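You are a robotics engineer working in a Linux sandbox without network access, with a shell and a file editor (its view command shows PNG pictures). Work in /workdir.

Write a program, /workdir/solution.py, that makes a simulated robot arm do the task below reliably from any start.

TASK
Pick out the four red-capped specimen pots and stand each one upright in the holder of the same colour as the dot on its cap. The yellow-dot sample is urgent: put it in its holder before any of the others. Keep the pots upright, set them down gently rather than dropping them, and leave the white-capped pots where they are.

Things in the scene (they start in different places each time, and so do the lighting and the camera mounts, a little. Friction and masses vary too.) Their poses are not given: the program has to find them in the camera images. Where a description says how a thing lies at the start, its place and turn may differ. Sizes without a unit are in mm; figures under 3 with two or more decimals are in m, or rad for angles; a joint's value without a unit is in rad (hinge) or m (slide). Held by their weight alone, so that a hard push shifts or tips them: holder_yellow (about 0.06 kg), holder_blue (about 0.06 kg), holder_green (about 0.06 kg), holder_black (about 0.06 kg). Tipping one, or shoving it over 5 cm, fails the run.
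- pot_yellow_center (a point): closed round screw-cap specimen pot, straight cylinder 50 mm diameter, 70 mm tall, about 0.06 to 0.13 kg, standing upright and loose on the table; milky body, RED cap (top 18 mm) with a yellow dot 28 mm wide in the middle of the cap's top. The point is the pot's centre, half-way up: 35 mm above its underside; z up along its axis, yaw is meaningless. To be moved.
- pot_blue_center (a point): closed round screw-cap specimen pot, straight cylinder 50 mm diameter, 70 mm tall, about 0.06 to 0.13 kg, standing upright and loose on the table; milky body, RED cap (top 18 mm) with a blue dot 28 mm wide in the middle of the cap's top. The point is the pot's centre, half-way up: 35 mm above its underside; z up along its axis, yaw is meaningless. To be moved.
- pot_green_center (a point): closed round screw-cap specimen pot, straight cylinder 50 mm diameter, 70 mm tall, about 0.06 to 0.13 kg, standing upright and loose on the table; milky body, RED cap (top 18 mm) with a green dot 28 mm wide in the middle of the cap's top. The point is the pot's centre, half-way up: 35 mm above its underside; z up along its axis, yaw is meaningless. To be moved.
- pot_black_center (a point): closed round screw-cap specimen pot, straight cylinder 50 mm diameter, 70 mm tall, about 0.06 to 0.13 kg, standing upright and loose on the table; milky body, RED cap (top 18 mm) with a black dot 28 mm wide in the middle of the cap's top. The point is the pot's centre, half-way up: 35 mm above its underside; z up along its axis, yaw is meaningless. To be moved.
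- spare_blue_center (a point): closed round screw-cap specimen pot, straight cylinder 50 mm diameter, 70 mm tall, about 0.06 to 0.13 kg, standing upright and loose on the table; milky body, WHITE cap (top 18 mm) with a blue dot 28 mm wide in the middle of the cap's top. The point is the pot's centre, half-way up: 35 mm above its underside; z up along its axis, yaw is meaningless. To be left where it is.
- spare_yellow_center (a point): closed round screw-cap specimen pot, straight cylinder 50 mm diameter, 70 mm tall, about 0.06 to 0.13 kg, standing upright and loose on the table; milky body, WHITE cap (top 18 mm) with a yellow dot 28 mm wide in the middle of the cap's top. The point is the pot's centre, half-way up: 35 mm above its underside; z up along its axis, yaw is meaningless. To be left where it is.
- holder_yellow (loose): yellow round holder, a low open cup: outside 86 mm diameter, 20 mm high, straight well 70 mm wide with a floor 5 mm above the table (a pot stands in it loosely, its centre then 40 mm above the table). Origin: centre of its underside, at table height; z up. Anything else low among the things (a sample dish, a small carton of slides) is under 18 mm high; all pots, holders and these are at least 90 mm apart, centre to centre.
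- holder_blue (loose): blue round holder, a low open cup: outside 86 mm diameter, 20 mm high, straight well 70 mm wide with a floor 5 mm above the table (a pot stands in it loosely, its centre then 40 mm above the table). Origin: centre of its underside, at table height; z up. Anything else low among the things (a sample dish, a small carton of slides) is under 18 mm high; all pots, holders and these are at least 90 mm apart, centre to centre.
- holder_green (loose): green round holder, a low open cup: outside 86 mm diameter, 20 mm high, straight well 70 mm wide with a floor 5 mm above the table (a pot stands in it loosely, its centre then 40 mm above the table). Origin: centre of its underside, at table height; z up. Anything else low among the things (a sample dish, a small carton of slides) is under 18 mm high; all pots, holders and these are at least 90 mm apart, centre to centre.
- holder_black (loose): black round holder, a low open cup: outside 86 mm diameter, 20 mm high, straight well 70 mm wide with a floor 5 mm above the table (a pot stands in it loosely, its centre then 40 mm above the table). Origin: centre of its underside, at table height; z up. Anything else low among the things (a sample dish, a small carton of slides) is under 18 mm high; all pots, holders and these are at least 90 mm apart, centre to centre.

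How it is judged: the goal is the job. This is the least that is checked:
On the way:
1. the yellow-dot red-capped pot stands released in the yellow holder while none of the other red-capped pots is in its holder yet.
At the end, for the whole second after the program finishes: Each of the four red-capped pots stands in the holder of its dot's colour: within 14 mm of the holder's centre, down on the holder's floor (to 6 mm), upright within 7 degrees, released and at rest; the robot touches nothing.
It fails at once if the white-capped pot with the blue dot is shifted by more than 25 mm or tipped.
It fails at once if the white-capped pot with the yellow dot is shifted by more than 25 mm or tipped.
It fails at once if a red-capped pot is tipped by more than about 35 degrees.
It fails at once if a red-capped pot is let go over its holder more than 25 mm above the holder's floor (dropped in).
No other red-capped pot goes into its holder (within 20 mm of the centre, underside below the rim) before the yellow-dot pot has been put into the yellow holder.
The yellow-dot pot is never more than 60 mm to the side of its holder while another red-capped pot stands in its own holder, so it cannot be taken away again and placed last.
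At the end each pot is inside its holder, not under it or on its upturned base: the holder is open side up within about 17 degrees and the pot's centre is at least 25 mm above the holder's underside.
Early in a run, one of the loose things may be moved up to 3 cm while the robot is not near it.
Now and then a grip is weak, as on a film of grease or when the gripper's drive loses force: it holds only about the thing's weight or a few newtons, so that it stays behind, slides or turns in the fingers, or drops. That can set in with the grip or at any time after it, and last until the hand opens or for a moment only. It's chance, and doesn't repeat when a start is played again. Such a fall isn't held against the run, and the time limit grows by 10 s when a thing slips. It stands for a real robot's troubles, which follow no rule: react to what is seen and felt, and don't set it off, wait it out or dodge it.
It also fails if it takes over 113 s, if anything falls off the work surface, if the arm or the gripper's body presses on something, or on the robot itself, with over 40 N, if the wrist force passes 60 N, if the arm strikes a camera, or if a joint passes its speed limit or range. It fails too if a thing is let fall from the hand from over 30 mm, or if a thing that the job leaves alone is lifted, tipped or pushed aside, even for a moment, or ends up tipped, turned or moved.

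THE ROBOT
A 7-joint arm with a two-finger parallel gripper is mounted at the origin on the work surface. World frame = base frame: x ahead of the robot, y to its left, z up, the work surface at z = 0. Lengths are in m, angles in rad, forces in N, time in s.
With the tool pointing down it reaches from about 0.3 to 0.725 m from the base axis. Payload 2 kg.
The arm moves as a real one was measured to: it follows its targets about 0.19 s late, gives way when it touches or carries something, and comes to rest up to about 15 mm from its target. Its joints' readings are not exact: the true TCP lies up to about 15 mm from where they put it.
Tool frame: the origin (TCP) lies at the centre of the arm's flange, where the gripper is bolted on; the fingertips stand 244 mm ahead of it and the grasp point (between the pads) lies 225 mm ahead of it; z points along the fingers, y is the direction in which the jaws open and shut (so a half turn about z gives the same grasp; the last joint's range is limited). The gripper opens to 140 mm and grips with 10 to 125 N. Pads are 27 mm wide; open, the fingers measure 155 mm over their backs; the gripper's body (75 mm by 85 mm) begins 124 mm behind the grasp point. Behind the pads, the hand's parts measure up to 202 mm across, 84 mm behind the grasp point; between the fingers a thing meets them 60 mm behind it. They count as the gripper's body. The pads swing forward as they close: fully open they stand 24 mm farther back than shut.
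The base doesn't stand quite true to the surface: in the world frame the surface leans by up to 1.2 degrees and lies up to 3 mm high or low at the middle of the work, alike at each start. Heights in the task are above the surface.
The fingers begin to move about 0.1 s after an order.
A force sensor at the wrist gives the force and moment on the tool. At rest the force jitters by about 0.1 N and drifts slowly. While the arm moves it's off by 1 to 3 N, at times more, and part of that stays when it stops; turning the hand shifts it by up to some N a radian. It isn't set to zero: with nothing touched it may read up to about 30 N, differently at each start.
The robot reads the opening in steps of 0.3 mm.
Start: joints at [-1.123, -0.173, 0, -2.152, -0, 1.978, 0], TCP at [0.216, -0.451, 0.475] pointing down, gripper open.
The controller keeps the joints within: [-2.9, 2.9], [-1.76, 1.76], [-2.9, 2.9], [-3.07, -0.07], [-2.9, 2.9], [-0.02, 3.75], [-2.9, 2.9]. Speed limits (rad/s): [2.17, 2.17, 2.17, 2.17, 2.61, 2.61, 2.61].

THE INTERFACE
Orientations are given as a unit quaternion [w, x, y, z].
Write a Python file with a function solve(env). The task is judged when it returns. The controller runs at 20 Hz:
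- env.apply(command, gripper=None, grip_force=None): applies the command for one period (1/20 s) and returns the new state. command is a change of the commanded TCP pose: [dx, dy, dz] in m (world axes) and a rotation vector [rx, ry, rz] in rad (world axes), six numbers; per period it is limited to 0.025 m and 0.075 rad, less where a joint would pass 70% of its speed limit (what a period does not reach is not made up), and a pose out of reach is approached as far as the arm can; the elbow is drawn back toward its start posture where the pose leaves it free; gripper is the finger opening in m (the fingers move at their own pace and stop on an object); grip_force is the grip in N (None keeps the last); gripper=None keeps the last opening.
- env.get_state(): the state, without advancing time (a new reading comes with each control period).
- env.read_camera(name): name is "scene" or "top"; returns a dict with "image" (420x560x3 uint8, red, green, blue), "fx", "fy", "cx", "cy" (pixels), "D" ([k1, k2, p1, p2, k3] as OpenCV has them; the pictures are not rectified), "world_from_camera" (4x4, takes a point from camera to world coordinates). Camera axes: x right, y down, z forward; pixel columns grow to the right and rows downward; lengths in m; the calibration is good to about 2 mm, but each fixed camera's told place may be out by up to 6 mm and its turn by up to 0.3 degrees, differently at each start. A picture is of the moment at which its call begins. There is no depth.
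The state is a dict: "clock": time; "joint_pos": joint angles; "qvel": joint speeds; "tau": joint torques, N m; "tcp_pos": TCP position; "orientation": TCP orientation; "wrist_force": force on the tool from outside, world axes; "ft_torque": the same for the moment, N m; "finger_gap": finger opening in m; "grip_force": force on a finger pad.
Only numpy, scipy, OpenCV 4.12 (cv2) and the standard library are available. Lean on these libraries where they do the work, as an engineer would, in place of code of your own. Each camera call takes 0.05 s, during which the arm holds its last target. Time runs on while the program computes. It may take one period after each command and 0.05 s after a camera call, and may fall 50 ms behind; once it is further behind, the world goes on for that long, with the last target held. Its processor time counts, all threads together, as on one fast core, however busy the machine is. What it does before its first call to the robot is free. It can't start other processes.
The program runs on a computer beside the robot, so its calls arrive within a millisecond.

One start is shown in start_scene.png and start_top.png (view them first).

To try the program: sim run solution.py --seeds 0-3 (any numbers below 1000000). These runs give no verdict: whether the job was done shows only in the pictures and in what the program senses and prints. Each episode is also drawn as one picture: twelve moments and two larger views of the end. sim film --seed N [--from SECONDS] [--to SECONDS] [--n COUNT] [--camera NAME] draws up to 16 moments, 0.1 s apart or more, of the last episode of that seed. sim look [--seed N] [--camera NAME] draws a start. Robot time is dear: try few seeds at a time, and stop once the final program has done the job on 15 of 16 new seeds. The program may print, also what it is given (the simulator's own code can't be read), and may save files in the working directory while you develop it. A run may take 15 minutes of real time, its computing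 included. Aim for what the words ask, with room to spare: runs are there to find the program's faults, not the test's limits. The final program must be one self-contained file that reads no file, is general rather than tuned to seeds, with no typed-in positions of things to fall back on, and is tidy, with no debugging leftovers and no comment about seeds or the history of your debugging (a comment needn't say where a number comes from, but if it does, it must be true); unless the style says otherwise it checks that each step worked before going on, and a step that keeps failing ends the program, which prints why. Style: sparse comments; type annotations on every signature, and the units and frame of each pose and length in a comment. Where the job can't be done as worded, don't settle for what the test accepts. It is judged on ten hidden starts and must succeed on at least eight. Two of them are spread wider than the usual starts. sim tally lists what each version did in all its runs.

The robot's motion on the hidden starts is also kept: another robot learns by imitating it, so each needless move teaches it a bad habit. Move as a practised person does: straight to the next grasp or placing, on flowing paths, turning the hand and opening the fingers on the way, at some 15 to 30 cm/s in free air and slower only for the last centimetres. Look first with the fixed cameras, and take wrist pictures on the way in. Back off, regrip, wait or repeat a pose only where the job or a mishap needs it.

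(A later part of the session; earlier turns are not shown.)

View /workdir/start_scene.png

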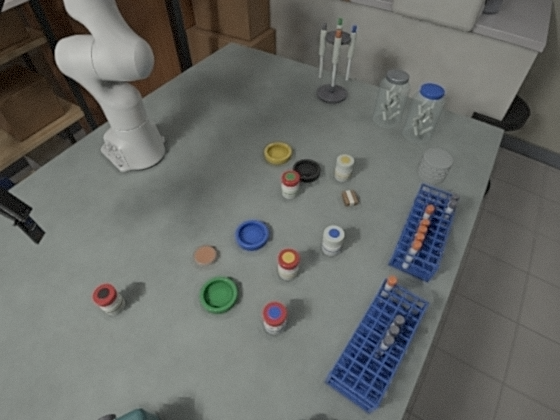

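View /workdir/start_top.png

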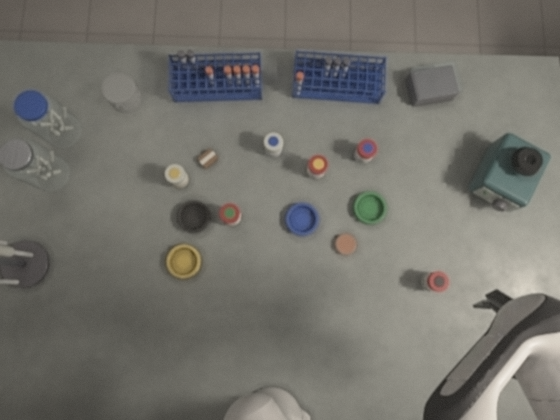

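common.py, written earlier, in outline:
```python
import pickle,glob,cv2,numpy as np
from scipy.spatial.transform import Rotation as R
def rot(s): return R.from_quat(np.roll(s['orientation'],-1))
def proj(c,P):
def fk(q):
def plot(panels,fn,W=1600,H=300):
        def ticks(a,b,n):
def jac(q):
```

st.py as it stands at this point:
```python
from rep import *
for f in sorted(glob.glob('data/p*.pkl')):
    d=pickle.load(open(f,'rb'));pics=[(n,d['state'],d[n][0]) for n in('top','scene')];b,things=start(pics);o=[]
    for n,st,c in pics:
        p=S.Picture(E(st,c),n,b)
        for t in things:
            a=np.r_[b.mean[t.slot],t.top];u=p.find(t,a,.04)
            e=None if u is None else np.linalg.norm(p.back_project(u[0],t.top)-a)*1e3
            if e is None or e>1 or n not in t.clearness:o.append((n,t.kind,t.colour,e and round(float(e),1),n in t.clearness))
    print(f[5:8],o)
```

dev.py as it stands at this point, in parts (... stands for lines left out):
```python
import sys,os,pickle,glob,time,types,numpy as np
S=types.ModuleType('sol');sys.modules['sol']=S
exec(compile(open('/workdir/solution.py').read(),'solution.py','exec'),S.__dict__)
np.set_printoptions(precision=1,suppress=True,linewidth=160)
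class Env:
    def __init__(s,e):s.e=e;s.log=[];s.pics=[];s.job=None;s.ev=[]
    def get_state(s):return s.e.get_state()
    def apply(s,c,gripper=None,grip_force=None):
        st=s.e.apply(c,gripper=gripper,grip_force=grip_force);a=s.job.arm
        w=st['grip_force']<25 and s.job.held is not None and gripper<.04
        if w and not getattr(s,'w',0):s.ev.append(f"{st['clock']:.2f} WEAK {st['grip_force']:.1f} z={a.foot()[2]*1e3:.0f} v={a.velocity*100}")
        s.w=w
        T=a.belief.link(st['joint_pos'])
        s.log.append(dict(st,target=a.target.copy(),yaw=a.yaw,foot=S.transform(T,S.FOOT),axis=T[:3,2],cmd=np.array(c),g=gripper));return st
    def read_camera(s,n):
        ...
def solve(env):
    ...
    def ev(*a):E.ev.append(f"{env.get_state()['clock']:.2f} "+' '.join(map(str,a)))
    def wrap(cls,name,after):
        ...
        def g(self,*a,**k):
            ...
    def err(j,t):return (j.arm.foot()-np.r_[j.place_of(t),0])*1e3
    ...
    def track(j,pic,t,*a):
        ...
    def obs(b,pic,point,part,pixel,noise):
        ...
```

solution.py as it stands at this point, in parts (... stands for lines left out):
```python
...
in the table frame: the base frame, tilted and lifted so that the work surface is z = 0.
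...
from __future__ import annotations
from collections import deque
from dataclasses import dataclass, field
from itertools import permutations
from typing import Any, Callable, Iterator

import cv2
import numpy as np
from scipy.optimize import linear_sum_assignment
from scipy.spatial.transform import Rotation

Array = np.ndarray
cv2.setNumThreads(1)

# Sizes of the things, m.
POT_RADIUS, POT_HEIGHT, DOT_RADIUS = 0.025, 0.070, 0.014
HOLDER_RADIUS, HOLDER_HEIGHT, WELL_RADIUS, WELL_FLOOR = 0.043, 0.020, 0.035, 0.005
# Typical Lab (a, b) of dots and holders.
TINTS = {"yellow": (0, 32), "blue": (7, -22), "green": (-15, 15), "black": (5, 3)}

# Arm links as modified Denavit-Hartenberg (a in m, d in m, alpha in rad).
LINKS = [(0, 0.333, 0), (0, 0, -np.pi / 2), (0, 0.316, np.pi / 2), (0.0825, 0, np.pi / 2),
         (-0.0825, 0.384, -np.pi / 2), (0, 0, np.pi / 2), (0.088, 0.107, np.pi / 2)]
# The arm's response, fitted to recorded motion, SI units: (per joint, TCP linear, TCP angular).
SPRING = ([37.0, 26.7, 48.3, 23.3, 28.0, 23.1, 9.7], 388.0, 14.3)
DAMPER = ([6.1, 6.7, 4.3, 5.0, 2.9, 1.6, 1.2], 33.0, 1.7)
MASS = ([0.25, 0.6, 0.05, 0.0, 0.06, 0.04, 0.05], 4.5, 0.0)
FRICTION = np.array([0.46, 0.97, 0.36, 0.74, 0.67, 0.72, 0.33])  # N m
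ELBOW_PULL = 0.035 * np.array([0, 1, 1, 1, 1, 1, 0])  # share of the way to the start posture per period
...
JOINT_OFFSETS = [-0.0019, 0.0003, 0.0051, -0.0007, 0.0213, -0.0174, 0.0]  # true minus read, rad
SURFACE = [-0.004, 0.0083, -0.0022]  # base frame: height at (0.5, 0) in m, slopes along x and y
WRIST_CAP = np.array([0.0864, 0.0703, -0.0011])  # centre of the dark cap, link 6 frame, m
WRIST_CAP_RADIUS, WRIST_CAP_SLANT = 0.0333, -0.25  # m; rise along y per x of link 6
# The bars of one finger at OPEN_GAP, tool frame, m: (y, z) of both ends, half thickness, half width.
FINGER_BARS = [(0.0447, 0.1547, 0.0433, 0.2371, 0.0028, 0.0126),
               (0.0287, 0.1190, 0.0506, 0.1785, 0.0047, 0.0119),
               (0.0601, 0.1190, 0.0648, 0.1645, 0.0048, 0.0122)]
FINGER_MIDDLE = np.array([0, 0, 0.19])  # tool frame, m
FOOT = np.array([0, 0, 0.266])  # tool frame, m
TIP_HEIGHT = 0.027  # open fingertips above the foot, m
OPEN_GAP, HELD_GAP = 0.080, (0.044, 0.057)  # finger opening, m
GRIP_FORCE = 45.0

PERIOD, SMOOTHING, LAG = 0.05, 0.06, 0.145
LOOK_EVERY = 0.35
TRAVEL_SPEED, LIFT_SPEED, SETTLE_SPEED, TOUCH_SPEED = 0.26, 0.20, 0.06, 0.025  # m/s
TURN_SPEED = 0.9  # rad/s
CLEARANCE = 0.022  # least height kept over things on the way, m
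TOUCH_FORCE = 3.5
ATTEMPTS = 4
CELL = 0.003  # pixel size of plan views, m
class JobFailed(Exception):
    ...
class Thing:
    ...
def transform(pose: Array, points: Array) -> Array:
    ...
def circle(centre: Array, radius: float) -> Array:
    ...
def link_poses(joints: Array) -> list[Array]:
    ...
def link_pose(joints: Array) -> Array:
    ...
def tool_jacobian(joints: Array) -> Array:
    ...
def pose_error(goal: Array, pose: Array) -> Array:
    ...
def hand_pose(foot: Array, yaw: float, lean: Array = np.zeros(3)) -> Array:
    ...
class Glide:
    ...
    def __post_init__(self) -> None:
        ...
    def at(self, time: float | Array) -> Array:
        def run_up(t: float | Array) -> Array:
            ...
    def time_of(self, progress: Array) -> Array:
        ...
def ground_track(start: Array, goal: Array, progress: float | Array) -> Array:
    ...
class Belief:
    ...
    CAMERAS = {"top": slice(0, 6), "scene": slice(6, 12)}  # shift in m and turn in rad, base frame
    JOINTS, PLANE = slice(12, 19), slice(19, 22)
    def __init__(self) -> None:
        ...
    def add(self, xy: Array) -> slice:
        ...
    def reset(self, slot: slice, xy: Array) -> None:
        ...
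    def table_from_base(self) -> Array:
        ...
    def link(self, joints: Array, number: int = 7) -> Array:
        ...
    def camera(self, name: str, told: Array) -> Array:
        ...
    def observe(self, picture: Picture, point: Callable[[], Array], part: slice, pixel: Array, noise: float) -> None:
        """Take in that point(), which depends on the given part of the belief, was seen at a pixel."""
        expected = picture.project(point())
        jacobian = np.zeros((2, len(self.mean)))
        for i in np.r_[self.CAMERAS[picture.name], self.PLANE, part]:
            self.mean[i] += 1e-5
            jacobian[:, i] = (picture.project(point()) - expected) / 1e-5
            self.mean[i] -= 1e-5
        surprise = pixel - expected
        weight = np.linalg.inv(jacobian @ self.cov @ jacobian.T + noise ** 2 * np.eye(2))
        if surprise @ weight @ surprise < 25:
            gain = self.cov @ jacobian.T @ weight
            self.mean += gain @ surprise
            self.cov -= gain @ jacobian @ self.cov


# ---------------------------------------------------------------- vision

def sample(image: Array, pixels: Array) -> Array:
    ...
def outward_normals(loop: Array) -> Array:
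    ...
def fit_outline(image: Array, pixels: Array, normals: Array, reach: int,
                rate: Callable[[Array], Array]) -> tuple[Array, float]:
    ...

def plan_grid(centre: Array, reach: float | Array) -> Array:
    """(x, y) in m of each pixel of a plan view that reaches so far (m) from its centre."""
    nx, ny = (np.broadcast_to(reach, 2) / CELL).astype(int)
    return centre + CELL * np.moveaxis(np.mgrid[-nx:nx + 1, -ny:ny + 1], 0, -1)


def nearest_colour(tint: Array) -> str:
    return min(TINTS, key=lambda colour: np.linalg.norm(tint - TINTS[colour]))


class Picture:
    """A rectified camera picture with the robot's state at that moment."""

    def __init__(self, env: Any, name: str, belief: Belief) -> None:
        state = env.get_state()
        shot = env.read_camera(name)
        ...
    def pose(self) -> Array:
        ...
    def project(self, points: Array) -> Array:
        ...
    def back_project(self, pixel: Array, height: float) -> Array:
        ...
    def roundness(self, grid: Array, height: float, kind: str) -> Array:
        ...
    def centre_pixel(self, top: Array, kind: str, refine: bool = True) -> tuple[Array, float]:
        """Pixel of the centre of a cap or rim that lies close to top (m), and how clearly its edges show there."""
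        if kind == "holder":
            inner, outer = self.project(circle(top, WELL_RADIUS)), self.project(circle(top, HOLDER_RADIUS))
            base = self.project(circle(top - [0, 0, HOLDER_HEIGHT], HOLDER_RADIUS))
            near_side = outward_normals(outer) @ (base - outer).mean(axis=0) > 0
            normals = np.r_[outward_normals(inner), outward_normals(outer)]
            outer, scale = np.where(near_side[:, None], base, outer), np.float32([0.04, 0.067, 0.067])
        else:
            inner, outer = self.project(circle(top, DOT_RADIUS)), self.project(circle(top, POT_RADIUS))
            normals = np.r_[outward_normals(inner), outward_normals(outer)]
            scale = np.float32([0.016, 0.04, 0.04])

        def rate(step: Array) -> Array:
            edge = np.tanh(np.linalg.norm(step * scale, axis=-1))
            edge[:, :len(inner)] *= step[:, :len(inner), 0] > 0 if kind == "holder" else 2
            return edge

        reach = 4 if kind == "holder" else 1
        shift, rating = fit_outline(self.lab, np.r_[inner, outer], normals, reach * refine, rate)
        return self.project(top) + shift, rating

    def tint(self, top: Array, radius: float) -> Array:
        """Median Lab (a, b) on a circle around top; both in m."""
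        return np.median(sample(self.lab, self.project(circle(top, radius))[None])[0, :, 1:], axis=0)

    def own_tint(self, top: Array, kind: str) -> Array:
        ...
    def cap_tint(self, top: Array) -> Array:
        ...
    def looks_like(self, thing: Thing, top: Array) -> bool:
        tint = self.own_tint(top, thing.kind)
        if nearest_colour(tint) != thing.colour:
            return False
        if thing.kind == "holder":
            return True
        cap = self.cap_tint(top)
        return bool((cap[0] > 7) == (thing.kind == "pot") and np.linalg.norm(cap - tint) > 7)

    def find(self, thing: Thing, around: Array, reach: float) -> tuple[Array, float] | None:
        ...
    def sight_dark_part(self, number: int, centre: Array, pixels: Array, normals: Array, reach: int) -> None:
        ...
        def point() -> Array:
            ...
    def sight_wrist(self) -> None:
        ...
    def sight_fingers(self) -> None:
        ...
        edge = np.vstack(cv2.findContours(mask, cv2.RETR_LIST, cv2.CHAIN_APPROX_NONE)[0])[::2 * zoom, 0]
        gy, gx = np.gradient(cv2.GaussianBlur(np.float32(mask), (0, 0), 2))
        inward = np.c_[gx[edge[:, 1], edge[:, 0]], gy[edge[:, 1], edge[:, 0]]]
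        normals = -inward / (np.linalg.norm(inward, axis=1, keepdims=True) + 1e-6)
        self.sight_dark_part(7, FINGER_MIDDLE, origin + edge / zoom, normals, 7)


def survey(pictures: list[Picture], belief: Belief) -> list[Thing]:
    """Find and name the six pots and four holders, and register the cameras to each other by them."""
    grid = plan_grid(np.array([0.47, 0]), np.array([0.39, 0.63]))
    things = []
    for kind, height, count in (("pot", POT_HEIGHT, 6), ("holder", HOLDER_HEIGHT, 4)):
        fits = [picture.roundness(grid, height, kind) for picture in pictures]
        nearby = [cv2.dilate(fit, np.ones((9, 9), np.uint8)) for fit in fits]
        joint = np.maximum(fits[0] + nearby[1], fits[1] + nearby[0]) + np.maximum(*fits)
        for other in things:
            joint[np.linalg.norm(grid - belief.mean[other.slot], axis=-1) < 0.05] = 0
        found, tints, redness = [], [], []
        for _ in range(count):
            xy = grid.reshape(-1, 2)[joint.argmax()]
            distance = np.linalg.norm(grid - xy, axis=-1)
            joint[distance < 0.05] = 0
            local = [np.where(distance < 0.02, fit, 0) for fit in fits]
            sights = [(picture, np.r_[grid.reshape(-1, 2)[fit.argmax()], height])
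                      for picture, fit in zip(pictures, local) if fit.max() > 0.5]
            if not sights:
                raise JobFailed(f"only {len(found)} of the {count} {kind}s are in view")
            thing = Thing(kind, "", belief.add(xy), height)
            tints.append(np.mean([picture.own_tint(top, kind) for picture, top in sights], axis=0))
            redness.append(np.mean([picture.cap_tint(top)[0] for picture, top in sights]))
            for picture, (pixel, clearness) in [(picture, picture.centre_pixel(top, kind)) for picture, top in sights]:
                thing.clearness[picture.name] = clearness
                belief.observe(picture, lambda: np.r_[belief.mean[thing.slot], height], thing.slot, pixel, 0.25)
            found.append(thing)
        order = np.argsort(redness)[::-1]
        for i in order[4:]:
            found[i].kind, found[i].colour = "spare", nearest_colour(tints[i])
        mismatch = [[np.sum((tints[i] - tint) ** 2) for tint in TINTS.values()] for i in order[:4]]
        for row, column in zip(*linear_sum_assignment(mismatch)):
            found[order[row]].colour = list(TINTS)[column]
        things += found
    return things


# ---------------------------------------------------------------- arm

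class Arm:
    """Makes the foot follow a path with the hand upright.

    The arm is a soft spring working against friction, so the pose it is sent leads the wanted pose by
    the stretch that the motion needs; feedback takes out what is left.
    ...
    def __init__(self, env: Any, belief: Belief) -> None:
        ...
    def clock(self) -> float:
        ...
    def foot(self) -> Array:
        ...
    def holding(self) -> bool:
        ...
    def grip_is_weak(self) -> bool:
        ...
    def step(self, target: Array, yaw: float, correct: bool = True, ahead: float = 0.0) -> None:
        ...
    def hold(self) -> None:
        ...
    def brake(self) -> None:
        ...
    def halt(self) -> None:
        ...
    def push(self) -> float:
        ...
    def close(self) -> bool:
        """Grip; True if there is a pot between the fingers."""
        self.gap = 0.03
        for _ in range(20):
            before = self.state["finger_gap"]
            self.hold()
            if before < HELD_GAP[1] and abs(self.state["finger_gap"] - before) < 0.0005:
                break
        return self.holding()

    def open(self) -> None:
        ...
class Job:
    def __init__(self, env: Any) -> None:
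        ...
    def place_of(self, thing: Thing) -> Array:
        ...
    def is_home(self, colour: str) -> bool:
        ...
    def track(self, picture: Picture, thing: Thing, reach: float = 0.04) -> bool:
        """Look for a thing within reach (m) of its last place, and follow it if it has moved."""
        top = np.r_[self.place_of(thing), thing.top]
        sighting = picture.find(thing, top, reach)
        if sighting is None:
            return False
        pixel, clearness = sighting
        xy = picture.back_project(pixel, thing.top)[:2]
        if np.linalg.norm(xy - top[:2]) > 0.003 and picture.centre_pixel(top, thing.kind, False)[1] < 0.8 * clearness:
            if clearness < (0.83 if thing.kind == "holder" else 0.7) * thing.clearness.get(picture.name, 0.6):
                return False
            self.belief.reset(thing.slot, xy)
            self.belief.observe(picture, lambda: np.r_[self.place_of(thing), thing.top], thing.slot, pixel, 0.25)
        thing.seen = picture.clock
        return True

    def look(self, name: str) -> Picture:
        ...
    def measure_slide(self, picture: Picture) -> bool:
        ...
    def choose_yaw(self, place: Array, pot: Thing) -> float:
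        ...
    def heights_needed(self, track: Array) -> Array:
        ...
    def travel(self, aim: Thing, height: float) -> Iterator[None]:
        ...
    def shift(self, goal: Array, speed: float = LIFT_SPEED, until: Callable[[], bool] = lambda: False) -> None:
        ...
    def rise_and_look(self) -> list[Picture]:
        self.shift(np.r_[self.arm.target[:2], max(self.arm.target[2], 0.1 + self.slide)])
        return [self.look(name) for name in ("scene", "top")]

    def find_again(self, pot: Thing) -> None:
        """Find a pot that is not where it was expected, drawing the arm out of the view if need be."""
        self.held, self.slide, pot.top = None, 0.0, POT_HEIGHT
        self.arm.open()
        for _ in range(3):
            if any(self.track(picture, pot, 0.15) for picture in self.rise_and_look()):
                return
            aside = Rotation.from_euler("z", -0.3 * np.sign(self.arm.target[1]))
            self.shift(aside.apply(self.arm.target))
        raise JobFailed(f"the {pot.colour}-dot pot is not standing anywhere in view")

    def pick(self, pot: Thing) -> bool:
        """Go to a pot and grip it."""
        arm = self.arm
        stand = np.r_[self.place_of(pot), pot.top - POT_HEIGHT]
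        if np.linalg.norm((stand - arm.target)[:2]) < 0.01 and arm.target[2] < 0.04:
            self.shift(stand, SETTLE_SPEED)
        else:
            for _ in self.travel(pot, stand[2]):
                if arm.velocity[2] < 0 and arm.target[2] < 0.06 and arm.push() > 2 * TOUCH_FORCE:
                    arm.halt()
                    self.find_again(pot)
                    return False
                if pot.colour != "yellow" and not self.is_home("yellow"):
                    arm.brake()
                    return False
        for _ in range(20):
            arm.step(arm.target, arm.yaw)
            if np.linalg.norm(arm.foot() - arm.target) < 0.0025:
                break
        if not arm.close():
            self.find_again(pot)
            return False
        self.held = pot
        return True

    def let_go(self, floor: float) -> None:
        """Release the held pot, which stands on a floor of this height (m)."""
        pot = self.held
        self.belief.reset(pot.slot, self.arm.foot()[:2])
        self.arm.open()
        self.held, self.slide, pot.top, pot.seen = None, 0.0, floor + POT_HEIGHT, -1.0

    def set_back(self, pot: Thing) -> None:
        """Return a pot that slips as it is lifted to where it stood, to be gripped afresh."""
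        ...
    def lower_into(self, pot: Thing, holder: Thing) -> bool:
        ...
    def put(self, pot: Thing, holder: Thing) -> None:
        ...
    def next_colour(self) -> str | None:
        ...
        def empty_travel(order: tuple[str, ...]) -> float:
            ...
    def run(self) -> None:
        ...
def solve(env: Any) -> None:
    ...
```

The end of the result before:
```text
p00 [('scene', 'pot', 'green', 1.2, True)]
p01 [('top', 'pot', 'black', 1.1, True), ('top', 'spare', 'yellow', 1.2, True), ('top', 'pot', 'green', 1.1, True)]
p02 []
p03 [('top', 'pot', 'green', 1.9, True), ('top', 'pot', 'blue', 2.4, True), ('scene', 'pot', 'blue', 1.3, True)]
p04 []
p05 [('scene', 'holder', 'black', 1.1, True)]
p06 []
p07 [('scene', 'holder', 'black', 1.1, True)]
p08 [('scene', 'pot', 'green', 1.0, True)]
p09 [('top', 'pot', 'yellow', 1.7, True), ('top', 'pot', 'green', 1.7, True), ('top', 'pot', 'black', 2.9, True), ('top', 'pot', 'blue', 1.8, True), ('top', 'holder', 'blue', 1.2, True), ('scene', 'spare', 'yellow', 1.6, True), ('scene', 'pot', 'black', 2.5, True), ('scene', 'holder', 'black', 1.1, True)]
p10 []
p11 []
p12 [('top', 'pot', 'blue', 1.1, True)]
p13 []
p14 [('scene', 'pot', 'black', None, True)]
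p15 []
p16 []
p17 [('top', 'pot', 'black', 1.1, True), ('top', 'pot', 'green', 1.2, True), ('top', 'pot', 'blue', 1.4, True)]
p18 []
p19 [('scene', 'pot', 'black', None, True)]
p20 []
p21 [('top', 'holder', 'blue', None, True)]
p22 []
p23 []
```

```bash
cd /workdir; python3 - <<'E'
s=open('solution.py').read()
a=s.index('''        if kind == "holder":
            inner, outer''');b=s.index('''        reach = 4 if kind''')
s=s[:a]+'''        holder = kind == "holder"
        small, large, depth = (WELL_RADIUS, HOLDER_RADIUS, HOLDER_HEIGHT) if holder else (DOT_RADIUS, POT_RADIUS, CAP_HEIGHT)
        inner, outer, lower = map(self.project, (circle(top, small), circle(top, large), circle(top - [0, 0, depth], large)))
        normals = np.r_[outward_normals(inner), outward_normals(outer)]
        near_side = outward_normals(outer) @ (lower - outer).mean(axis=0) > 0
        outer = np.where(near_side[:, None], lower, outer)
        scale = np.float32([0.04, 0.067, 0.067] if holder else [0.01, 0.05, 0.035])

        def rate(step: Array) -> Array:
            edge = np.tanh(np.linalg.norm(step * scale, axis=-1))
            if kind != "spare":  # outward, a rim grows brighter and a cap redder
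                edge[:, :len(inner)] *= step[:, :len(inner), 0 if holder else 1] > 0
            return edge

'''+s[b:]
s=s.replace('reach = 4 if kind == "holder" else 1','reach = 4 if holder else 2').replace("POT_RADIUS, POT_HEIGHT, DOT_RADIUS = 0.025, 0.070, 0.014","POT_RADIUS, POT_HEIGHT, CAP_HEIGHT, DOT_RADIUS = 0.025, 0.070, 0.018, 0.014")
a=s.index("def survey(");b=s.index("# ---------------------------------------------------------------- arm")
s=s[:a]+'''def spot(pictures: list[Picture], kind: str, count: int, taken: list[Array]) -> list[list[tuple[Picture, Array]]]:
    """The roundest caps or rims away from the taken (x, y), each as the pictures showing it and its top (m) in them."""
    height = HOLDER_HEIGHT if kind == "holder" else POT_HEIGHT
    grid = plan_grid(np.array([0.47, 0]), np.array([0.39, 0.63]))
    fits = [picture.roundness(grid, height, kind) for picture in pictures]
    nearby = [cv2.dilate(fit, np.ones((9, 9), np.uint8)) for fit in fits]
    joint = (np.maximum(fits[0] + nearby[1], fits[1] + nearby[0]) + np.maximum(*fits)).ravel()
    places, found = grid.reshape(-1, 2), []
    for xy in taken:
        joint[np.linalg.norm(places - xy, axis=1) < 0.05] = 0
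    for _ in range(count):
        distance = np.linalg.norm(places - places[joint.argmax()], axis=1)
        joint[distance < 0.05] = 0
        local = [np.where(distance < 0.02, fit.ravel(), 0) for fit in fits]
        sights = [(picture, np.r_[places[fit.argmax()], height]) for picture, fit in zip(pictures, local) if fit.max() > 0.5]
        if not sights:
            raise JobFailed(f"only {len(found)} of the {count} {kind}s are in view")
        found.append(sights)
    return found


def survey(pictures: list[Picture], belief: Belief) -> list[Thing]:
    """Find and name the six pots and four holders, and register the cameras to each other by them."""
    caps = spot(pictures, "pot", 6, [])
    caps.sort(key=lambda sights: -np.mean([picture.cap_tint(top)[0] for picture, top in sights]))
    rims = spot(pictures, "holder", 4, [sights[0][1][:2] for sights in caps])
    things = []
    for kind, group in (("pot", caps[:4]), ("holder", rims), ("spare", caps[4:])):
        tints = [np.mean([picture.own_tint(top, kind) for picture, top in sights], axis=0) for sights in group]
        _, colours = linear_sum_assignment(cdist(tints, list(TINTS.values()), "sqeuclidean"))
        for sights, colour in zip(group, colours):
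            top = sights[0][1]
            thing = Thing(kind, list(TINTS)[colour], belief.add(top[:2]), top[2])
            for picture, (pixel, clearness) in [(picture, picture.centre_pixel(top, kind)) for picture, top in sights]:
                thing.clearness[picture.name] = clearness
                belief.observe_thing(picture, thing, pixel)
            things.append(thing)
    return things


'''+s[b:]
s=s.replace('''            self.cov -= gain @ jacobian @ self.cov
''','''            self.cov -= gain @ jacobian @ self.cov

    def observe_thing(self, picture: Picture, thing: Thing, pixel: Array) -> None:
        noise = 1.0 if thing.kind == "spare" else 0.25
        self.observe(picture, lambda: np.r_[self.mean[thing.slot], thing.top], thing.slot, pixel, noise)
''')
s=s.replace("self.belief.observe(picture, lambda: np.r_[self.place_of(thing), thing.top], thing.slot, pixel, 0.25)","self.belief.observe_thing(picture, thing, pixel)")
s=s.replace("from scipy.spatial.transform","from scipy.spatial.distance import cdist\nfrom scipy.spatial.transform")
open('solution.py','w').write(s)
E
sed -i 's/n in t.clearness))$/n in t.clearness,*((p.own_tint(a,t.kind).round(),p.cap_tint(a).round()) if e is None else ())))/' st.py; python3 st.py
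```

```text
p00 [('top', 'spare', 'blue', 1.2, True), ('scene', 'holder', 'blue', 1.0, True)]
p01 []
p02 [('scene', 'holder', 'yellow', 1.1, True)]
p03 [('top', 'holder', 'black', 1.0, True), ('scene', 'holder', 'black', 1.2, True)]
p04 []
p05 []
p06 []
p07 []
p08 []
p09 [('scene', 'pot', 'black', 1.3, True), ('scene', 'holder', 'black', 1.1, True), ('scene', 'spare', 'blue', 1.1, True), ('scene', 'spare', 'yellow', 1.4, True)]
p10 []
p11 []
p12 [('scene', 'pot', 'blue', 1.5, True), ('scene', 'holder', 'green', 1.0, True), ('scene', 'holder', 'black', 1.1, True)]
p13 []
p14 [('scene', 'pot', 'black', None, True, array([17.,  9.], dtype=float32), array([23., 12.], dtype=float32)), ('scene', 'pot', 'yellow', 1.5, True)]
p15 []
p16 [('scene', 'holder', 'blue', 1.1, True)]
p17 []
p18 []
p19 [('scene', 'pot', 'black', None, True, array([17.,  8.], dtype=float32), array([19.,  9.], dtype=float32))]
p20 [('scene', 'holder', 'yellow', 1.1, True), ('scene', 'spare', 'blue', 1.5, True)]
p21 [('top', 'holder', 'blue', None, True, array([  3., -10.], dtype=float32), array([  4., -12.], dtype=float32))]
p22 []
p23 [('scene', 'pot', 'blue', 1.7, True)]
```

```bash
cd /workdir; python3 - <<'E'
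s=open('solution.py').read()
def rep(a,b):
    global s
    assert a in s,a
    s=s.replace(a,b)
rep('"blue": (7, -22)','"blue": (7, -16)')
rep('''Median Lab (a, b) on''','''Median Lab colour on''')
rep("[0, :, 1:], axis=0)","[0], axis=0)")
rep('''        if nearest_colour(tint) != thing.colour:''','''        if min(TINTS, key=lambda colour: np.linalg.norm(tint[1:] - TINTS[colour])) != thing.colour:''')
rep('''def nearest_colour(tint: Array) -> str:
    return min(TINTS, key=lambda colour: np.linalg.norm(tint - TINTS[colour]))


''','')
rep("(cap[0] > 7) == (thing.kind == \"pot\") and np.linalg.norm(cap - tint) > 7","(cap[1] > 7) == (thing.kind == \"pot\") and np.linalg.norm((cap - tint) * [0.5, 1, 1]) > 6")
rep("picture.cap_tint(top)[0]","picture.cap_tint(top)[1]")
rep("picture.own_tint(top, kind) for","picture.own_tint(top, kind)[1:] for")
open('solution.py','w').write(s)
E
python3 st.py | grep None; sim run dev.py --seeds 4-11 | grep -v drawn
```

```text
seed 4: ran (24.82 s, 0.27 s of it while the program computed)
  peaks (forces smoothed over 0.04 s; joint_speed as a share of its limit): {'wrist_N': 8.32, 'joint_speed': 0.43}
  printed:
    All four pots stand in their holders.
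    log 15933
    4.09 PICK yellow True [ 0.3 -0.6  1.3] gap 48.7 seen 3.2
    4.49 MOVED top holder yellow [-9.2 16.2] last seen 3.2
    6.39 PUT yellow True [ 0.4 -0.2  5.4] slide 0.0 seen 5.2
    8.94 PICK blue True [ 1.1 -0.4  1.1] gap 48.7 seen 8.0
    11.14 PUT blue True [ 0.3 -0.3  4.8] slide 0.0 seen 7.6
    13.49 PICK green True [ 0.9 -1.1  1.2] gap 48.7 seen 12.7
    14.49 WEAK 13.4 z=113 v=[12.2 23.   0.1]
    16.49 PUT green True [ 0.6 -1.   0.4] slide 0.0 seen 15.3
    19.14 PICK black True [0.5 0.1 0.8] gap 48.7 seen 18.2
    22.24 PUT black True [-0.1 -0.3  4.5] slide 2.5 seen 21.5
    23.44 END t:blue 0.7 t:yellow 0.4 t:green 0.9 s:blue 0.7 s:yellow 0.9 s:black 1.3 s:green 0.4
seed 5: ran (27.14 s, 0.14 s of it while the program computed)
  peaks (forces smoothed over 0.04 s; joint_speed as a share of its limit): {'wrist_N': 7.09, 'joint_speed': 0.44}
  printed:
    All four pots stand in their holders.
    log 15932
    2.84 MOVED scene holder blue [ 19.7 -14.6] last seen 2.0
    3.94 PICK yellow True [ 0.4 -0.2  1.9] gap 48.7 seen 3.2
    5.54 WEAK 18.6 z=63 v=[-0.6 -5.6 -5.5]
    6.49 PUT yellow True [ 0.6  0.9 10.7] slide 4.5 seen 5.4
    8.74 PICK green True [ 1.3 -0.6 -0. ] gap 48.7 seen 7.7
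    8.94 WEAK 18.6 z=-0 v=[0.  0.  8.1]
    9.79 PUT green False [-157.9 -356.6    0. ] slide 0.0 seen 9.7
    11.69 PICK green True [ 3.5 -0.8 -0.2] gap 48.7 seen 9.7
    14.94 PUT green True [ 0.4 -0.6  4. ] slide 0.0 seen 13.2
    17.19 PICK black True [0.4 0.6 1.1] gap 48.7 seen 16.2
    19.84 PUT black True [ 0.4 -0.   5.1] slide 0.5 seen 18.7
    22.19 PICK blue True [ 0.  -0.4  1.8] gap 48.7 seen 21.1
    24.64 PUT blue True [ 0.  -0.4  5.4] slide 0.5 seen 23.7
    25.84 END t:green 0.8 t:yellow 1.0 s:black 0.6 s:green 0.3 s:blue 0.2 s:yellow 1.5
seed 6: ran (24.62 s, 0.17 s of it while the program computed)
  peaks (forces smoothed over 0.04 s; joint_speed as a share of its limit): {'wrist_N': 7.43, 'joint_speed': 0.46}
  printed:
    All four pots stand in their holders.
    log 15935
    3.41 PICK yellow True [ 0.2 -0.5  1.6] gap 48.7 seen 2.3
    4.21 MOVED scene holder yellow [-17.4 -10.2] last seen 1.9
    5.71 PUT yellow True [0.5 0.1 4.8] slide 0.0 seen 4.9
    8.61 PICK black True [ 0.1 -0.   1.4] gap 48.7 seen 7.8
    11.01 PUT black True [0.1 1.  5.9] slide 1.5 seen 9.7
    13.31 PICK green True [0.9 0.4 1. ] gap 48.7 seen 12.3
    17.16 PUT green True [1.1 0.2 5.8] slide 0.0 seen 16.3
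    19.86 PICK blue True [-0.7 -0.3  2. ] gap 48.7 seen 18.9
    22.06 PUT blue True [ 0.3 -1.   6.1] slide 1.5 seen 18.5
    23.26 END t:black 0.7 t:green 1.6 s:black 0.8 s:blue 1.1 s:green 0.8
seed 7: ran (26.25 s, 0.15 s of it while the program computed)
  peaks (forces smoothed over 0.04 s; joint_speed as a share of its limit): {'wrist_N': 6.3, 'joint_speed': 0.5}
  printed:
    All four pots stand in their holders.
    log 15934
    2.75 MOVED scene holder black [23.4  7.9] last seen 2.3
    4.25 PICK yellow True [ 0.4 -0.8  1.9] gap 48.7 seen 3.5
    7.15 PUT yellow True [ 0.1 -0.3  3.8] slide 0.0 seen 6.1
    10.30 PICK blue True [-0.7 -1.1  2.3] gap 48.7 seen 9.2
    12.85 PUT blue True [ 0.4 -0.1  5.8] slide 1.5 seen 10.7
    15.90 PICK green True [ 0.9 -0.   1.1] gap 48.7 seen 14.8
    18.40 PUT green True [0.  0.4 6.3] slide 1.5 seen 17.4
    21.10 PICK black True [1.1 0.3 0.5] gap 48.7 seen 20.1
    23.75 PUT black True [ 0.3 -0.3  4.8] slide 1.0 seen 22.6
    24.95 END t:blue 0.6 t:black 0.5 t:yellow 0.4 t:green 0.5 s:blue 0.9 s:black 1.6 s:yellow 1.2 s:green 1.0
seed 8: ran (27.72 s, 0.12 s of it while the program computed)
  peaks (forces smoothed over 0.04 s; joint_speed as a share of its limit): {'wrist_N': 8.87, 'joint_speed': 0.43}
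  printed:
    All four pots stand in their holders.
    log 23358
    1.22 MOVED scene holder yellow [16.7  4.6] last seen 0.8
    4.02 PICK yellow True [-0.3 -0.5  1.3] gap 48.7 seen 3.2
    7.62 PUT yellow True [0.2 0.1 5.2] slide 1.5 seen 6.7
    12.32 PICK green True [ 0.1 -0.2  1.2] gap 48.7 seen 11.5
    14.92 PUT green True [0.4 0.8 5.3] slide 0.0 seen 13.8
    17.52 PICK black True [-0.1  0.3  2. ] gap 48.7 seen 16.6
    20.12 PUT black True [ 0.  -0.8  6.9] slide 2.0 seen 19.1
    22.42 PICK blue True [ 0.4 -0.8  1. ] gap 48.7 seen 21.4
    25.22 PUT blue True [-0.4  0.2  4.9] slide 0.0 seen 24.4
    26.42 END t:black 2.0 t:yellow 3.4 s:black 0.8 s:blue 0.8 s:yellow 1.5
seed 9: ran (29.62 s, 0.12 s of it while the program computed)
  peaks (forces smoothed over 0.04 s; joint_speed as a share of its limit): {'wrist_N': 7.59, 'joint_speed': 0.41}
  printed:
    All four pots stand in their holders.
    log 23734
    0.42 MOVED scene spare yellow [ 1.5 -4.7] last seen 0.0
    1.22 MOVED scene pot blue [-13.6  20.7] last seen 0.8
    4.72 PICK yellow True [-0.2 -0.4  0.9] gap 48.7 seen 3.6
    8.92 PUT yellow True [0.4 0.1 4.5] slide 2.0 seen 7.8
    11.97 PICK blue True [ 1.1 -0.1  1.2] gap 48.7 seen 11.0
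    14.87 PUT blue True [-0.5 -1.2  6.3] slide 4.0 seen 13.5
    17.57 PICK green True [ 1.7 -0.5  0.6] gap 48.7 seen 16.5
    18.87 WEAK 9.4 z=110 v=[ 3.6 25.8  0. ]
    20.92 PUT green True [ 0.1 -0.   7.5] slide 2.0 seen 19.9
    23.77 PICK black True [2.  0.  1.4] gap 48.7 seen 23.0
    26.37 PUT black True [ 0.7 -0.1  5.5] slide 0.5 seen 24.1
    28.22 FOUND black [395.6 224.9]
    28.32 END t:blue 2.3 t:yellow 3.5 t:green 2.0 s:blue 0.7 s:black 0.5 s:yellow 2.6 s:green 2.4
seed 10: ran (24.02 s, 0.17 s of it while the program computed)
  peaks (forces smoothed over 0.04 s; joint_speed as a share of its limit): {'wrist_N': 8.03, 'joint_speed': 0.48}
  printed:
    All four pots stand in their holders.
    log 24431
    3.46 PICK yellow True [-0.1 -1.   1.9] gap 48.7 seen 2.7
    3.86 MOVED top holder black [-13.8  10.8] last seen 2.3
    6.51 PUT yellow True [-0.   0.4  5.3] slide 0.0 seen 5.8
    8.71 PICK black True [-0.1  0.3  1.1] gap 48.7 seen 7.8
    11.56 PUT black True [ 0.4 -0.4  4.7] slide 0.5 seen 10.6
    14.66 PICK green True [1.2 0.3 1. ] gap 48.7 seen 13.6
    16.66 PUT green True [-0.2 -0.3  6. ] slide 0.0 seen 15.4
    19.31 PICK blue True [ 1.  -0.4  0.8] gap 48.7 seen 18.4
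    21.46 PUT blue True [-0.1 -1.4  3.9] slide 0.0 seen 20.1
    22.66 END t:black 0.6 t:yellow 1.8 t:green 0.6 s:black 1.5 s:blue 0.5 s:yellow 2.6 s:green 0.5
seed 11: ran (26.83 s, 0.13 s of it while the program computed)
  peaks (forces smoothed over 0.04 s; joint_speed as a share of its limit): {'wrist_N': 8.88, 'joint_speed': 0.46}
  printed:
    All four pots stand in their holders.
    log 25180
    1.88 MOVED scene pot yellow [  5.1 -19.8] last seen 1.5
    4.78 PICK yellow True [ 0.1 -1.1  2.1] gap 48.7 seen 3.8
    7.18 PUT yellow True [ 0.9 -0.1  4.8] slide 0.5 seen 6.3
    10.58 PICK black True [ 0.1 -1.1  2. ] gap 48.7 seen 9.5
    13.83 PUT black True [1.2 0.7 5.4] slide 1.0 seen 12.8
    16.78 PICK green True [-0.1  0.2  2.3] gap 48.7 seen 15.8
    19.33 PUT green True [ 0.2 -0.5  5.8] slide 2.5 seen 17.9
    21.63 PICK blue True [1.3 0.5 0.2] gap 48.7 seen 20.6
    24.33 PUT blue True [ 0.5 -0.3  4.4] slide 0.5 seen 22.8
    25.53 END t:black 3.2 t:green 2.6 t:yellow 2.7 s:blue 0.9 s:black 3.1 s:green 2.0
8 run
```

```bash
cd /workdir; cat > wk.py <<'E'
from common import *
import sys
P=[]
for a in sys.argv[1:]:
    tag,t0,t1=a.split(':');log,pics,ev=pickle.load(open(f'logs/{tag}.pkl','rb'));log=[l for l in log if float(t0)<=l['clock']<=float(t1)]
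    g=lambda k:np.array([l[k] for l in log]);t=g('clock')
    print(tag,[e for e in ev if 'slide' in e and float(t0)<=float(e.split()[0])<=float(t1)]);print(np.round(g('grip_force'),1).tolist());print(np.round(g('finger_gap')*1e3,1).tolist())
    P.append((tag,[(t,g('foot')[:,2]*1e3,'b'),(t,g('finger_gap')*1e3,'r'),(t,g('grip_force'),'g'),(t,(g('wrist_force')[:,2]-log[0]['wrist_force'][2])*3,'k')]))
plot(P,'o.png')
E
python3 wk.py 15933:14.2:17 15932:5.3:12 23734:18.6:21.3; ls pics
```

View /workdir/o.png

```text
15933 ['14.24   slide 0.0 True', '14.64   slide 0.0 True', '14.99   slide 0.0 True', '15.39   slide 0.0 True', '16.49 PUT green True [ 0.6 -1.   0.4] slide 0.0 seen 15.3']
[44.7, 44.7, 45.0, 45.0, 13.4, 10.9, 10.6, 10.5, 10.5, 10.5, 10.5, 10.5, 10.5, 10.5, 10.5, 10.5, 10.5, 10.5, 10.5, 10.5, 10.5, 10.5, 10.5, 10.5, 10.5, 10.5, 10.5, 10.5, 10.5, 10.5, 10.5, 10.5, 10.5, 10.5, 10.5, 10.5, 10.3, 10.6, 10.5, 10.5, 10.5, 10.5, 10.5, 44.6, 0.0, 0.0, 0.0, 0.0, 0.0, 0.0, 0.0, 0.0]
[48.7, 48.7, 48.7, 48.7, 49.6, 49.6, 49.6, 49.6, 49.6, 49.6, 49.6, 49.6, 49.6, 49.6, 49.6, 49.6, 49.6, 49.6, 49.6, 49.6, 49.6, 49.6, 49.6, 49.6, 49.6, 49.6, 49.6, 49.6, 49.6, 49.6, 49.6, 49.6, 49.6, 49.6, 49.6, 49.6, 49.6, 49.6, 49.6, 49.6, 49.6, 49.6, 49.6, 49.0, 58.8, 71.1, 79.6, 79.9, 79.9, 79.9, 79.9, 79.9]
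15932 ['5.44   slide 0.0 True', '5.84   slide 4.5 True', '6.49 PUT yellow True [ 0.6  0.9 10.7] slide 4.5 seen 5.4', '9.79 PUT green False [-157.9 -356.6    0. ] slide 0.0 seen 9.7']
[44.7, 44.7, 44.9, 18.6, 8.2, 7.1, 48.2, 48.2, 48.2, 48.2, 48.2, 48.2, 48.2, 48.2, 48.2, 48.2, 48.2, 48.2, 48.2, 48.2, 48.2, 49.5, 48.9, 48.9, 0.0, 0.0, 0.0, 0.0, 0.0, 0.0, 0.0, 0.0, 0.0, 0.0, 0.0, 0.0, 0.0, 0.0, 0.0, 0.0, 0.0, 0.0, 0.0, 0.0, 0.0, 0.0, 0.0, 0.0, 0.0, 0.0, 0.0, 0.0, 0.0, 0.0, 0.0, 0.0, 0.0, 0.0, 0.0, 0.0, 0.0, 0.0, 44.6, 44.6, 45.2, 45.0, 45.1, 18.6, 6.1, 5.0, 4.6, 4.2, 4.2, 4.2, 4.4, 4.6, 4.8, 5.0, 5.2, 5.3, 5.4, 5.4, 5.4, 0.0, 0.0, 0.0, 0.0, 0.0, 0.0, 0.0, 0.0, 0.0, 0.0, 0.0, 0.0, 0.0, 0.0, 0.0, 0.0, 0.0, 0.0, 0.0, 0.0, 0.0, 0.0, 0.0, 0.0, 0.0, 0.0, 0.0, 0.0, 0.0, 0.0, 0.0, 0.0, 0.0, 0.0, 0.0, 0.0, 0.0, 44.6, 44.6, 44.6, 44.6, 44.6, 44.6, 44.6, 44.6]
[48.7, 48.7, 48.7, 49.3, 49.6, 49.6, 48.3, 48.3, 48.3, 48.3, 48.3, 48.3, 48.3, 48.3, 48.3, 48.3, 48.3, 48.3, 48.3, 48.3, 48.3, 48.3, 48.3, 48.3, 58.5, 70.8, 79.6, 79.9, 79.9, 79.9, 79.9, 79.9, 79.9, 79.9, 79.9, 79.9, 79.9, 79.9, 79.9, 79.9, 79.9, 79.9, 79.9, 79.9, 79.9, 79.9, 79.9, 79.9, 79.9, 79.9, 79.9, 79.9, 79.9, 79.9, 79.9, 79.9, 79.9, 79.9, 79.9, 79.9, 70.2, 57.5, 48.7, 48.7, 48.7, 48.7, 48.7, 49.3, 49.6, 49.9, 49.9, 49.9, 49.9, 49.9, 49.9, 49.9, 49.9, 49.9, 49.9, 49.9, 49.9, 49.9, 49.9, 59.7, 79.6, 79.9, 79.9, 79.9, 79.9, 79.9, 79.9, 79.9, 79.9, 79.9, 79.9, 79.9, 79.9, 79.9, 79.9, 79.9, 79.9, 79.9, 79.9, 79.9, 79.9, 79.9, 79.9, 79.9, 79.9, 79.9, 79.9, 79.9, 79.9, 79.9, 79.9, 79.9, 79.9, 79.9, 70.2, 57.5, 48.7, 48.7, 48.7, 48.7, 48.7, 48.7, 48.7, 48.7]
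23734 ['19.17   slide 2.0 True', '19.57   slide 2.0 False', '19.97   slide 2.0 False', '20.92 PUT green True [ 0.1 -0.   7.5] slide 2.0 seen 19.9']
[44.6, 44.6, 44.6, 44.8, 9.4, 50.6, 48.3, 48.4, 48.4, 48.4, 48.4, 48.4, 48.4, 48.4, 48.4, 48.4, 48.4, 48.4, 48.4, 48.4, 48.4, 48.4, 48.4, 48.4, 48.4, 48.4, 48.4, 48.4, 48.4, 48.4, 48.4, 48.4, 48.4, 48.4, 48.4, 48.4, 48.4, 48.4, 48.4, 48.4, 48.4, 48.7, 49.2, 49.3, 49.3, 0.0, 0.0, 0.0, 0.0, 0.0]
[48.7, 48.7, 48.7, 48.7, 49.6, 48.3, 48.3, 48.3, 48.3, 48.3, 48.3, 48.3, 48.3, 48.3, 48.3, 48.3, 48.3, 48.3, 48.3, 48.3, 48.3, 48.3, 48.3, 48.3, 48.3, 48.3, 48.3, 48.3, 48.3, 48.3, 48.3, 48.3, 48.3, 48.3, 48.3, 48.3, 48.3, 48.3, 48.3, 48.3, 48.3, 48.3, 48.3, 48.3, 48.3, 58.1, 70.8, 79.6, 79.9, 79.9]
film_29_0.png
film_29_1.png
film_29_2.png
film_34_3.png
film_34_4.png
film_34_5.png
film_34_6.png
film_34_7.png
film_36_0.png
film_36_1.png
film_40_0.png
film_40_1.png
film_40_2.png
film_40_3.png
film_48_10.png
film_48_11.png
film_48_4.png
film_48_5.png
film_48_6.png
film_48_7.png
film_48_8.png
film_48_9.png
part_0_0.png
```

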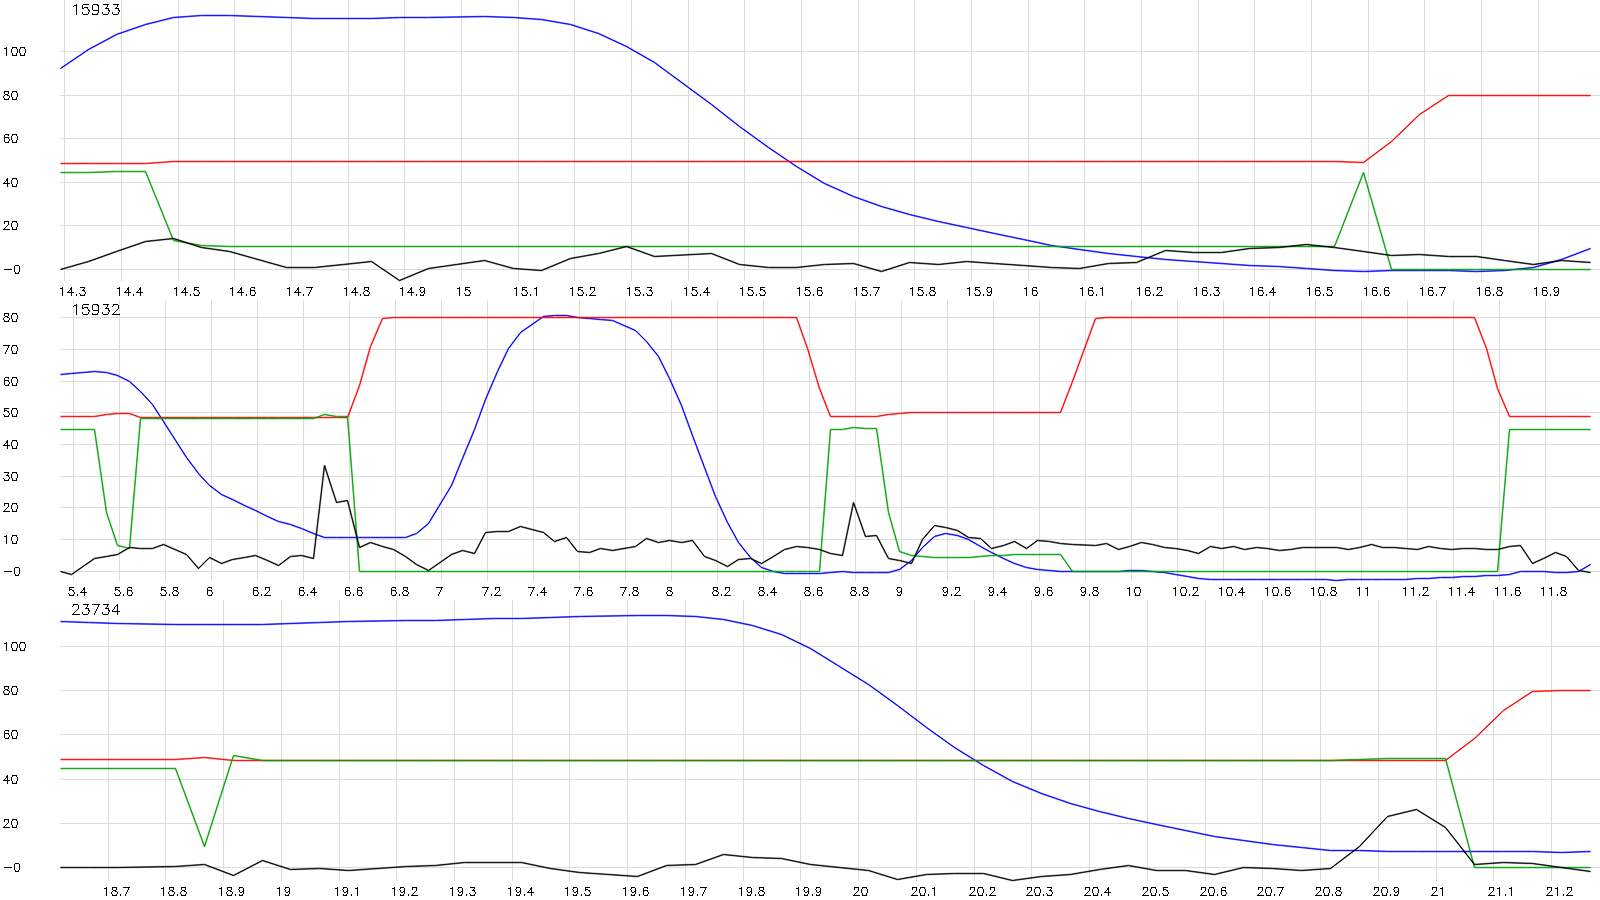

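```bash
cd /workdir; python3 - <<'E'
s=open('solution.py').read()
def rep(a,b):
    global s
    assert a in s,a
    s=s.replace(a,b)
a=s.index("    def pick(self");b=s.index("    def let_go")
s=s[:a]+'''    def pick(self, pot: Thing) -> bool:
        """Go to a pot and grip it."""
        arm, floor = self.arm, pot.top - POT_HEIGHT

        def in_place() -> bool:
            return bool(np.linalg.norm(arm.foot()[:2] - self.place_of(pot)) < 0.004 and arm.target[2] < floor + 0.004)

        if not in_place():
            for _ in self.travel(pot, floor):
                if arm.velocity[2] < -0.01 and arm.gap == OPEN_GAP and arm.target[2] < 0.06 and arm.push() > 2 * TOUCH_FORCE:
                    arm.halt()
                    self.find_again(pot)
                    return False
                if pot.colour != "yellow" and not self.is_home("yellow"):
                    arm.brake()
                    return False
                if in_place():
                    arm.gap = SHUT_GAP
            for _ in range(15):
                if in_place():
                    break
                arm.step(arm.target, arm.yaw)
        if not arm.close():
            self.find_again(pot)
            return False
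        self.held = pot
        return True

'''+s[b:]
rep("self.gap = 0.03","self.gap = SHUT_GAP")
rep("OPEN_GAP, HELD_GAP = 0.080, (","OPEN_GAP, SHUT_GAP, HELD_GAP = 0.080, 0.030, (")
rep('''        self.held, self.slide, pot.top = None, 0.0, POT_HEIGHT
        self.arm.open()
        for _ in range(3):
            if any(self.track(picture, pot, 0.15) for picture in self.rise_and_look()):
                return
''','''        self.held, self.slide = None, 0.0
        self.arm.open()
        for _ in range(3):
            pictures = self.rise_and_look()
            if any(self.track(picture, pot, 0.15) for picture in pictures):
                in_well = any(np.linalg.norm(self.place_of(pot) - self.place_of(holder)) < 0.02
                              for holder in self.holders.values())
                pot.top = POT_HEIGHT + in_well * WELL_FLOOR
                for picture in pictures:
                    self.track(picture, pot)
                return
''')
rep('''        self.shift(np.r_[self.arm.target[:2], max(self.arm.target[2], 0.1 + self.slide)])
''','''        self.shift(np.r_[self.arm.target[:2], max(self.arm.target[2], 0.1 + self.slide)])
        self.arm.hold()
''')
open('solution.py','w').write(s)
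s=open('dev.py').read()
rep("        st=s.e.apply(c,","""        a=s.job.arm;h=s.job.held
        if INJ and h is not None:
            if h.colour not in s.inj:s.inj[h.colour]=[s.rng.uniform(.08,1.0),None]
            d=s.inj[h.colour];A,B=s.job.place_of(h),s.job.place_of(s.job.holders[h.colour]);t=s.e.get_state()['clock']
            if d[1] is None and np.linalg.norm(a.target[:2]-A)>d[0]*np.linalg.norm(B-A):d[1]=t;s.ev.append(f'{t:.2f} INJECT {d[0]:.2f} z={a.target[2]*1e3:.0f} to go {np.linalg.norm(a.target[:2]-B)*1e3:.0f}')
            if d[1] is not None and t<d[1]+.24:gripper=.0505
        st=s.e.apply(c,""")
rep("s.ev=[]","s.ev=[];s.inj={};s.rng=np.random.default_rng()")
rep("class Env:","INJ=False\nclass Env:")
open('dev.py','w').write(s)
E
sed 's/INJ=False/INJ=True/' dev.py > inj.py; sim run inj.py --seeds 12-17 | grep -v -e peaks -e printed
```

```text
seed 12: ran (10.76 s, 0.11 s of it while the program computed)
    Stopped: the yellow-dot pot is not standing anywhere in view.
    log 15133
    2.01 PICK yellow True [ 1.3 -1.   1.9] gap 48.7 seen 1.5
    2.41 MOVED top holder blue [20.2  8.6] last seen 1.5
    2.86 INJECT 0.13 z=113 to go 599
    3.16 WEAK 0.0 z=113 v=[12.5 22.8  0.1]
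    4.51 MOVED scene holder black [3.7 4.2] last seen 3.2
    9.46 END
seed 13: ran (13.32 s, 0.12 s of it while the program computed)
    Stopped: the yellow-dot pot is not standing anywhere in view.
    log 15130
    2.33 PICK yellow True [ 0.9 -0.9  1.4] gap 48.7 seen 1.5
    3.12 MOVED scene holder black [ 14.5 -19.6] last seen 2.7
    4.53 INJECT 0.93 z=112 to go 28
    4.83 WEAK 0.0 z=112 v=[  2.5   3.5 -14. ]
    12.03 END
seed 14: ran (18.52 s, 0.12 s of it while the program computed)
    Stopped: the yellow-dot pot could not be placed in 4 tries.
    log 15135
    3.98 MOVED scene pot black [-13.7   3.3] last seen 3.5
    4.78 PICK yellow True [ 0.4 -0.2  2.7] gap 48.7 seen 3.9
    6.83 INJECT 0.92 z=63 to go 28
    7.17 WEAK 0.1 z=63 v=[ 1.5 -2.8 -7.6]
    8.62 MOVED scene pot yellow [ 14.2 -23.3] last seen 3.9
    8.62 MOVED scene holder yellow [-4.7 27.8] last seen 7.1
    8.68 FOUND yellow [578.7  35. ]
    8.68 PUT yellow False [  3.7 -27.6  98.8] slide 0.0 seen 8.6
    11.47 MOVED scene pot yellow [-6.2 -1. ] last seen 9.3
    11.53 FOUND yellow [572.6  34.1]
    11.53 PICK yellow False [ 5.1  0.8 99. ] gap 79.9 seen 11.4
    14.28 MOVED scene pot yellow [-6.8  0.6] last seen 12.2
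    14.32 FOUND yellow [565.7  34.7]
    14.32 PICK yellow False [ 5.9 -1.1 98.1] gap 79.9 seen 14.2
    17.07 MOVED scene pot yellow [-7.1  0.4] last seen 15.1
    17.12 FOUND yellow [558.6  35.1]
    17.12 PICK yellow False [ 6.2 -0.4 98.2] gap 79.9 seen 17.0
    17.23 END
seed 15: ran (12.32 s, 0.12 s of it while the program computed)
    Stopped: the yellow-dot pot is not standing anywhere in view.
    log 15137
    1.22 MOVED scene pot blue [-12.3 -23.5] last seen 0.8
    3.67 PICK yellow True [ 0.9 -0.2  1.5] gap 48.7 seen 2.8
    4.27 INJECT 0.16 z=62 to go 168
    4.57 WEAK 0.0 z=62 v=[-2.1 25.7  1.5]
    11.02 END
seed 16: ran (11.82 s, 0.12 s of it while the program computed)
    Stopped: the yellow-dot pot is not standing anywhere in view.
    log 18910
    2.67 PICK yellow True [0.5 0.7 1.8] gap 48.7 seen 1.9
    3.52 INJECT 0.81 z=64 to go 18
    3.83 WEAK 0.0 z=63 v=[-1.3  1.  -8.9]
    10.53 END
seed 17: ran (12.97 s, 0.12 s of it while the program computed)
    Stopped: the yellow-dot pot is not standing anywhere in view.
    log 20090
    3.22 MOVED scene pot green [15.1 16. ] last seen 2.8
    3.77 PICK yellow True [ 0.6 -0.   3.1] gap 48.7 seen 3.2
    4.62 INJECT 0.48 z=63 to go 89
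    4.92 WEAK 0.0 z=62 v=[-11.8  17.1   0.1]
    11.67 END
seed 12 drawn, picture: /workdir/pics/film_54_12.png
seed 13 drawn, picture: /workdir/pics/film_54_13.png
seed 14 drawn, picture: /workdir/pics/film_54_14.png
seed 15 drawn, picture: /workdir/pics/film_54_15.png
seed 16 drawn, picture: /workdir/pics/film_54_16.png
seed 17 drawn, picture: /workdir/pics/film_54_17.png
6 run
```

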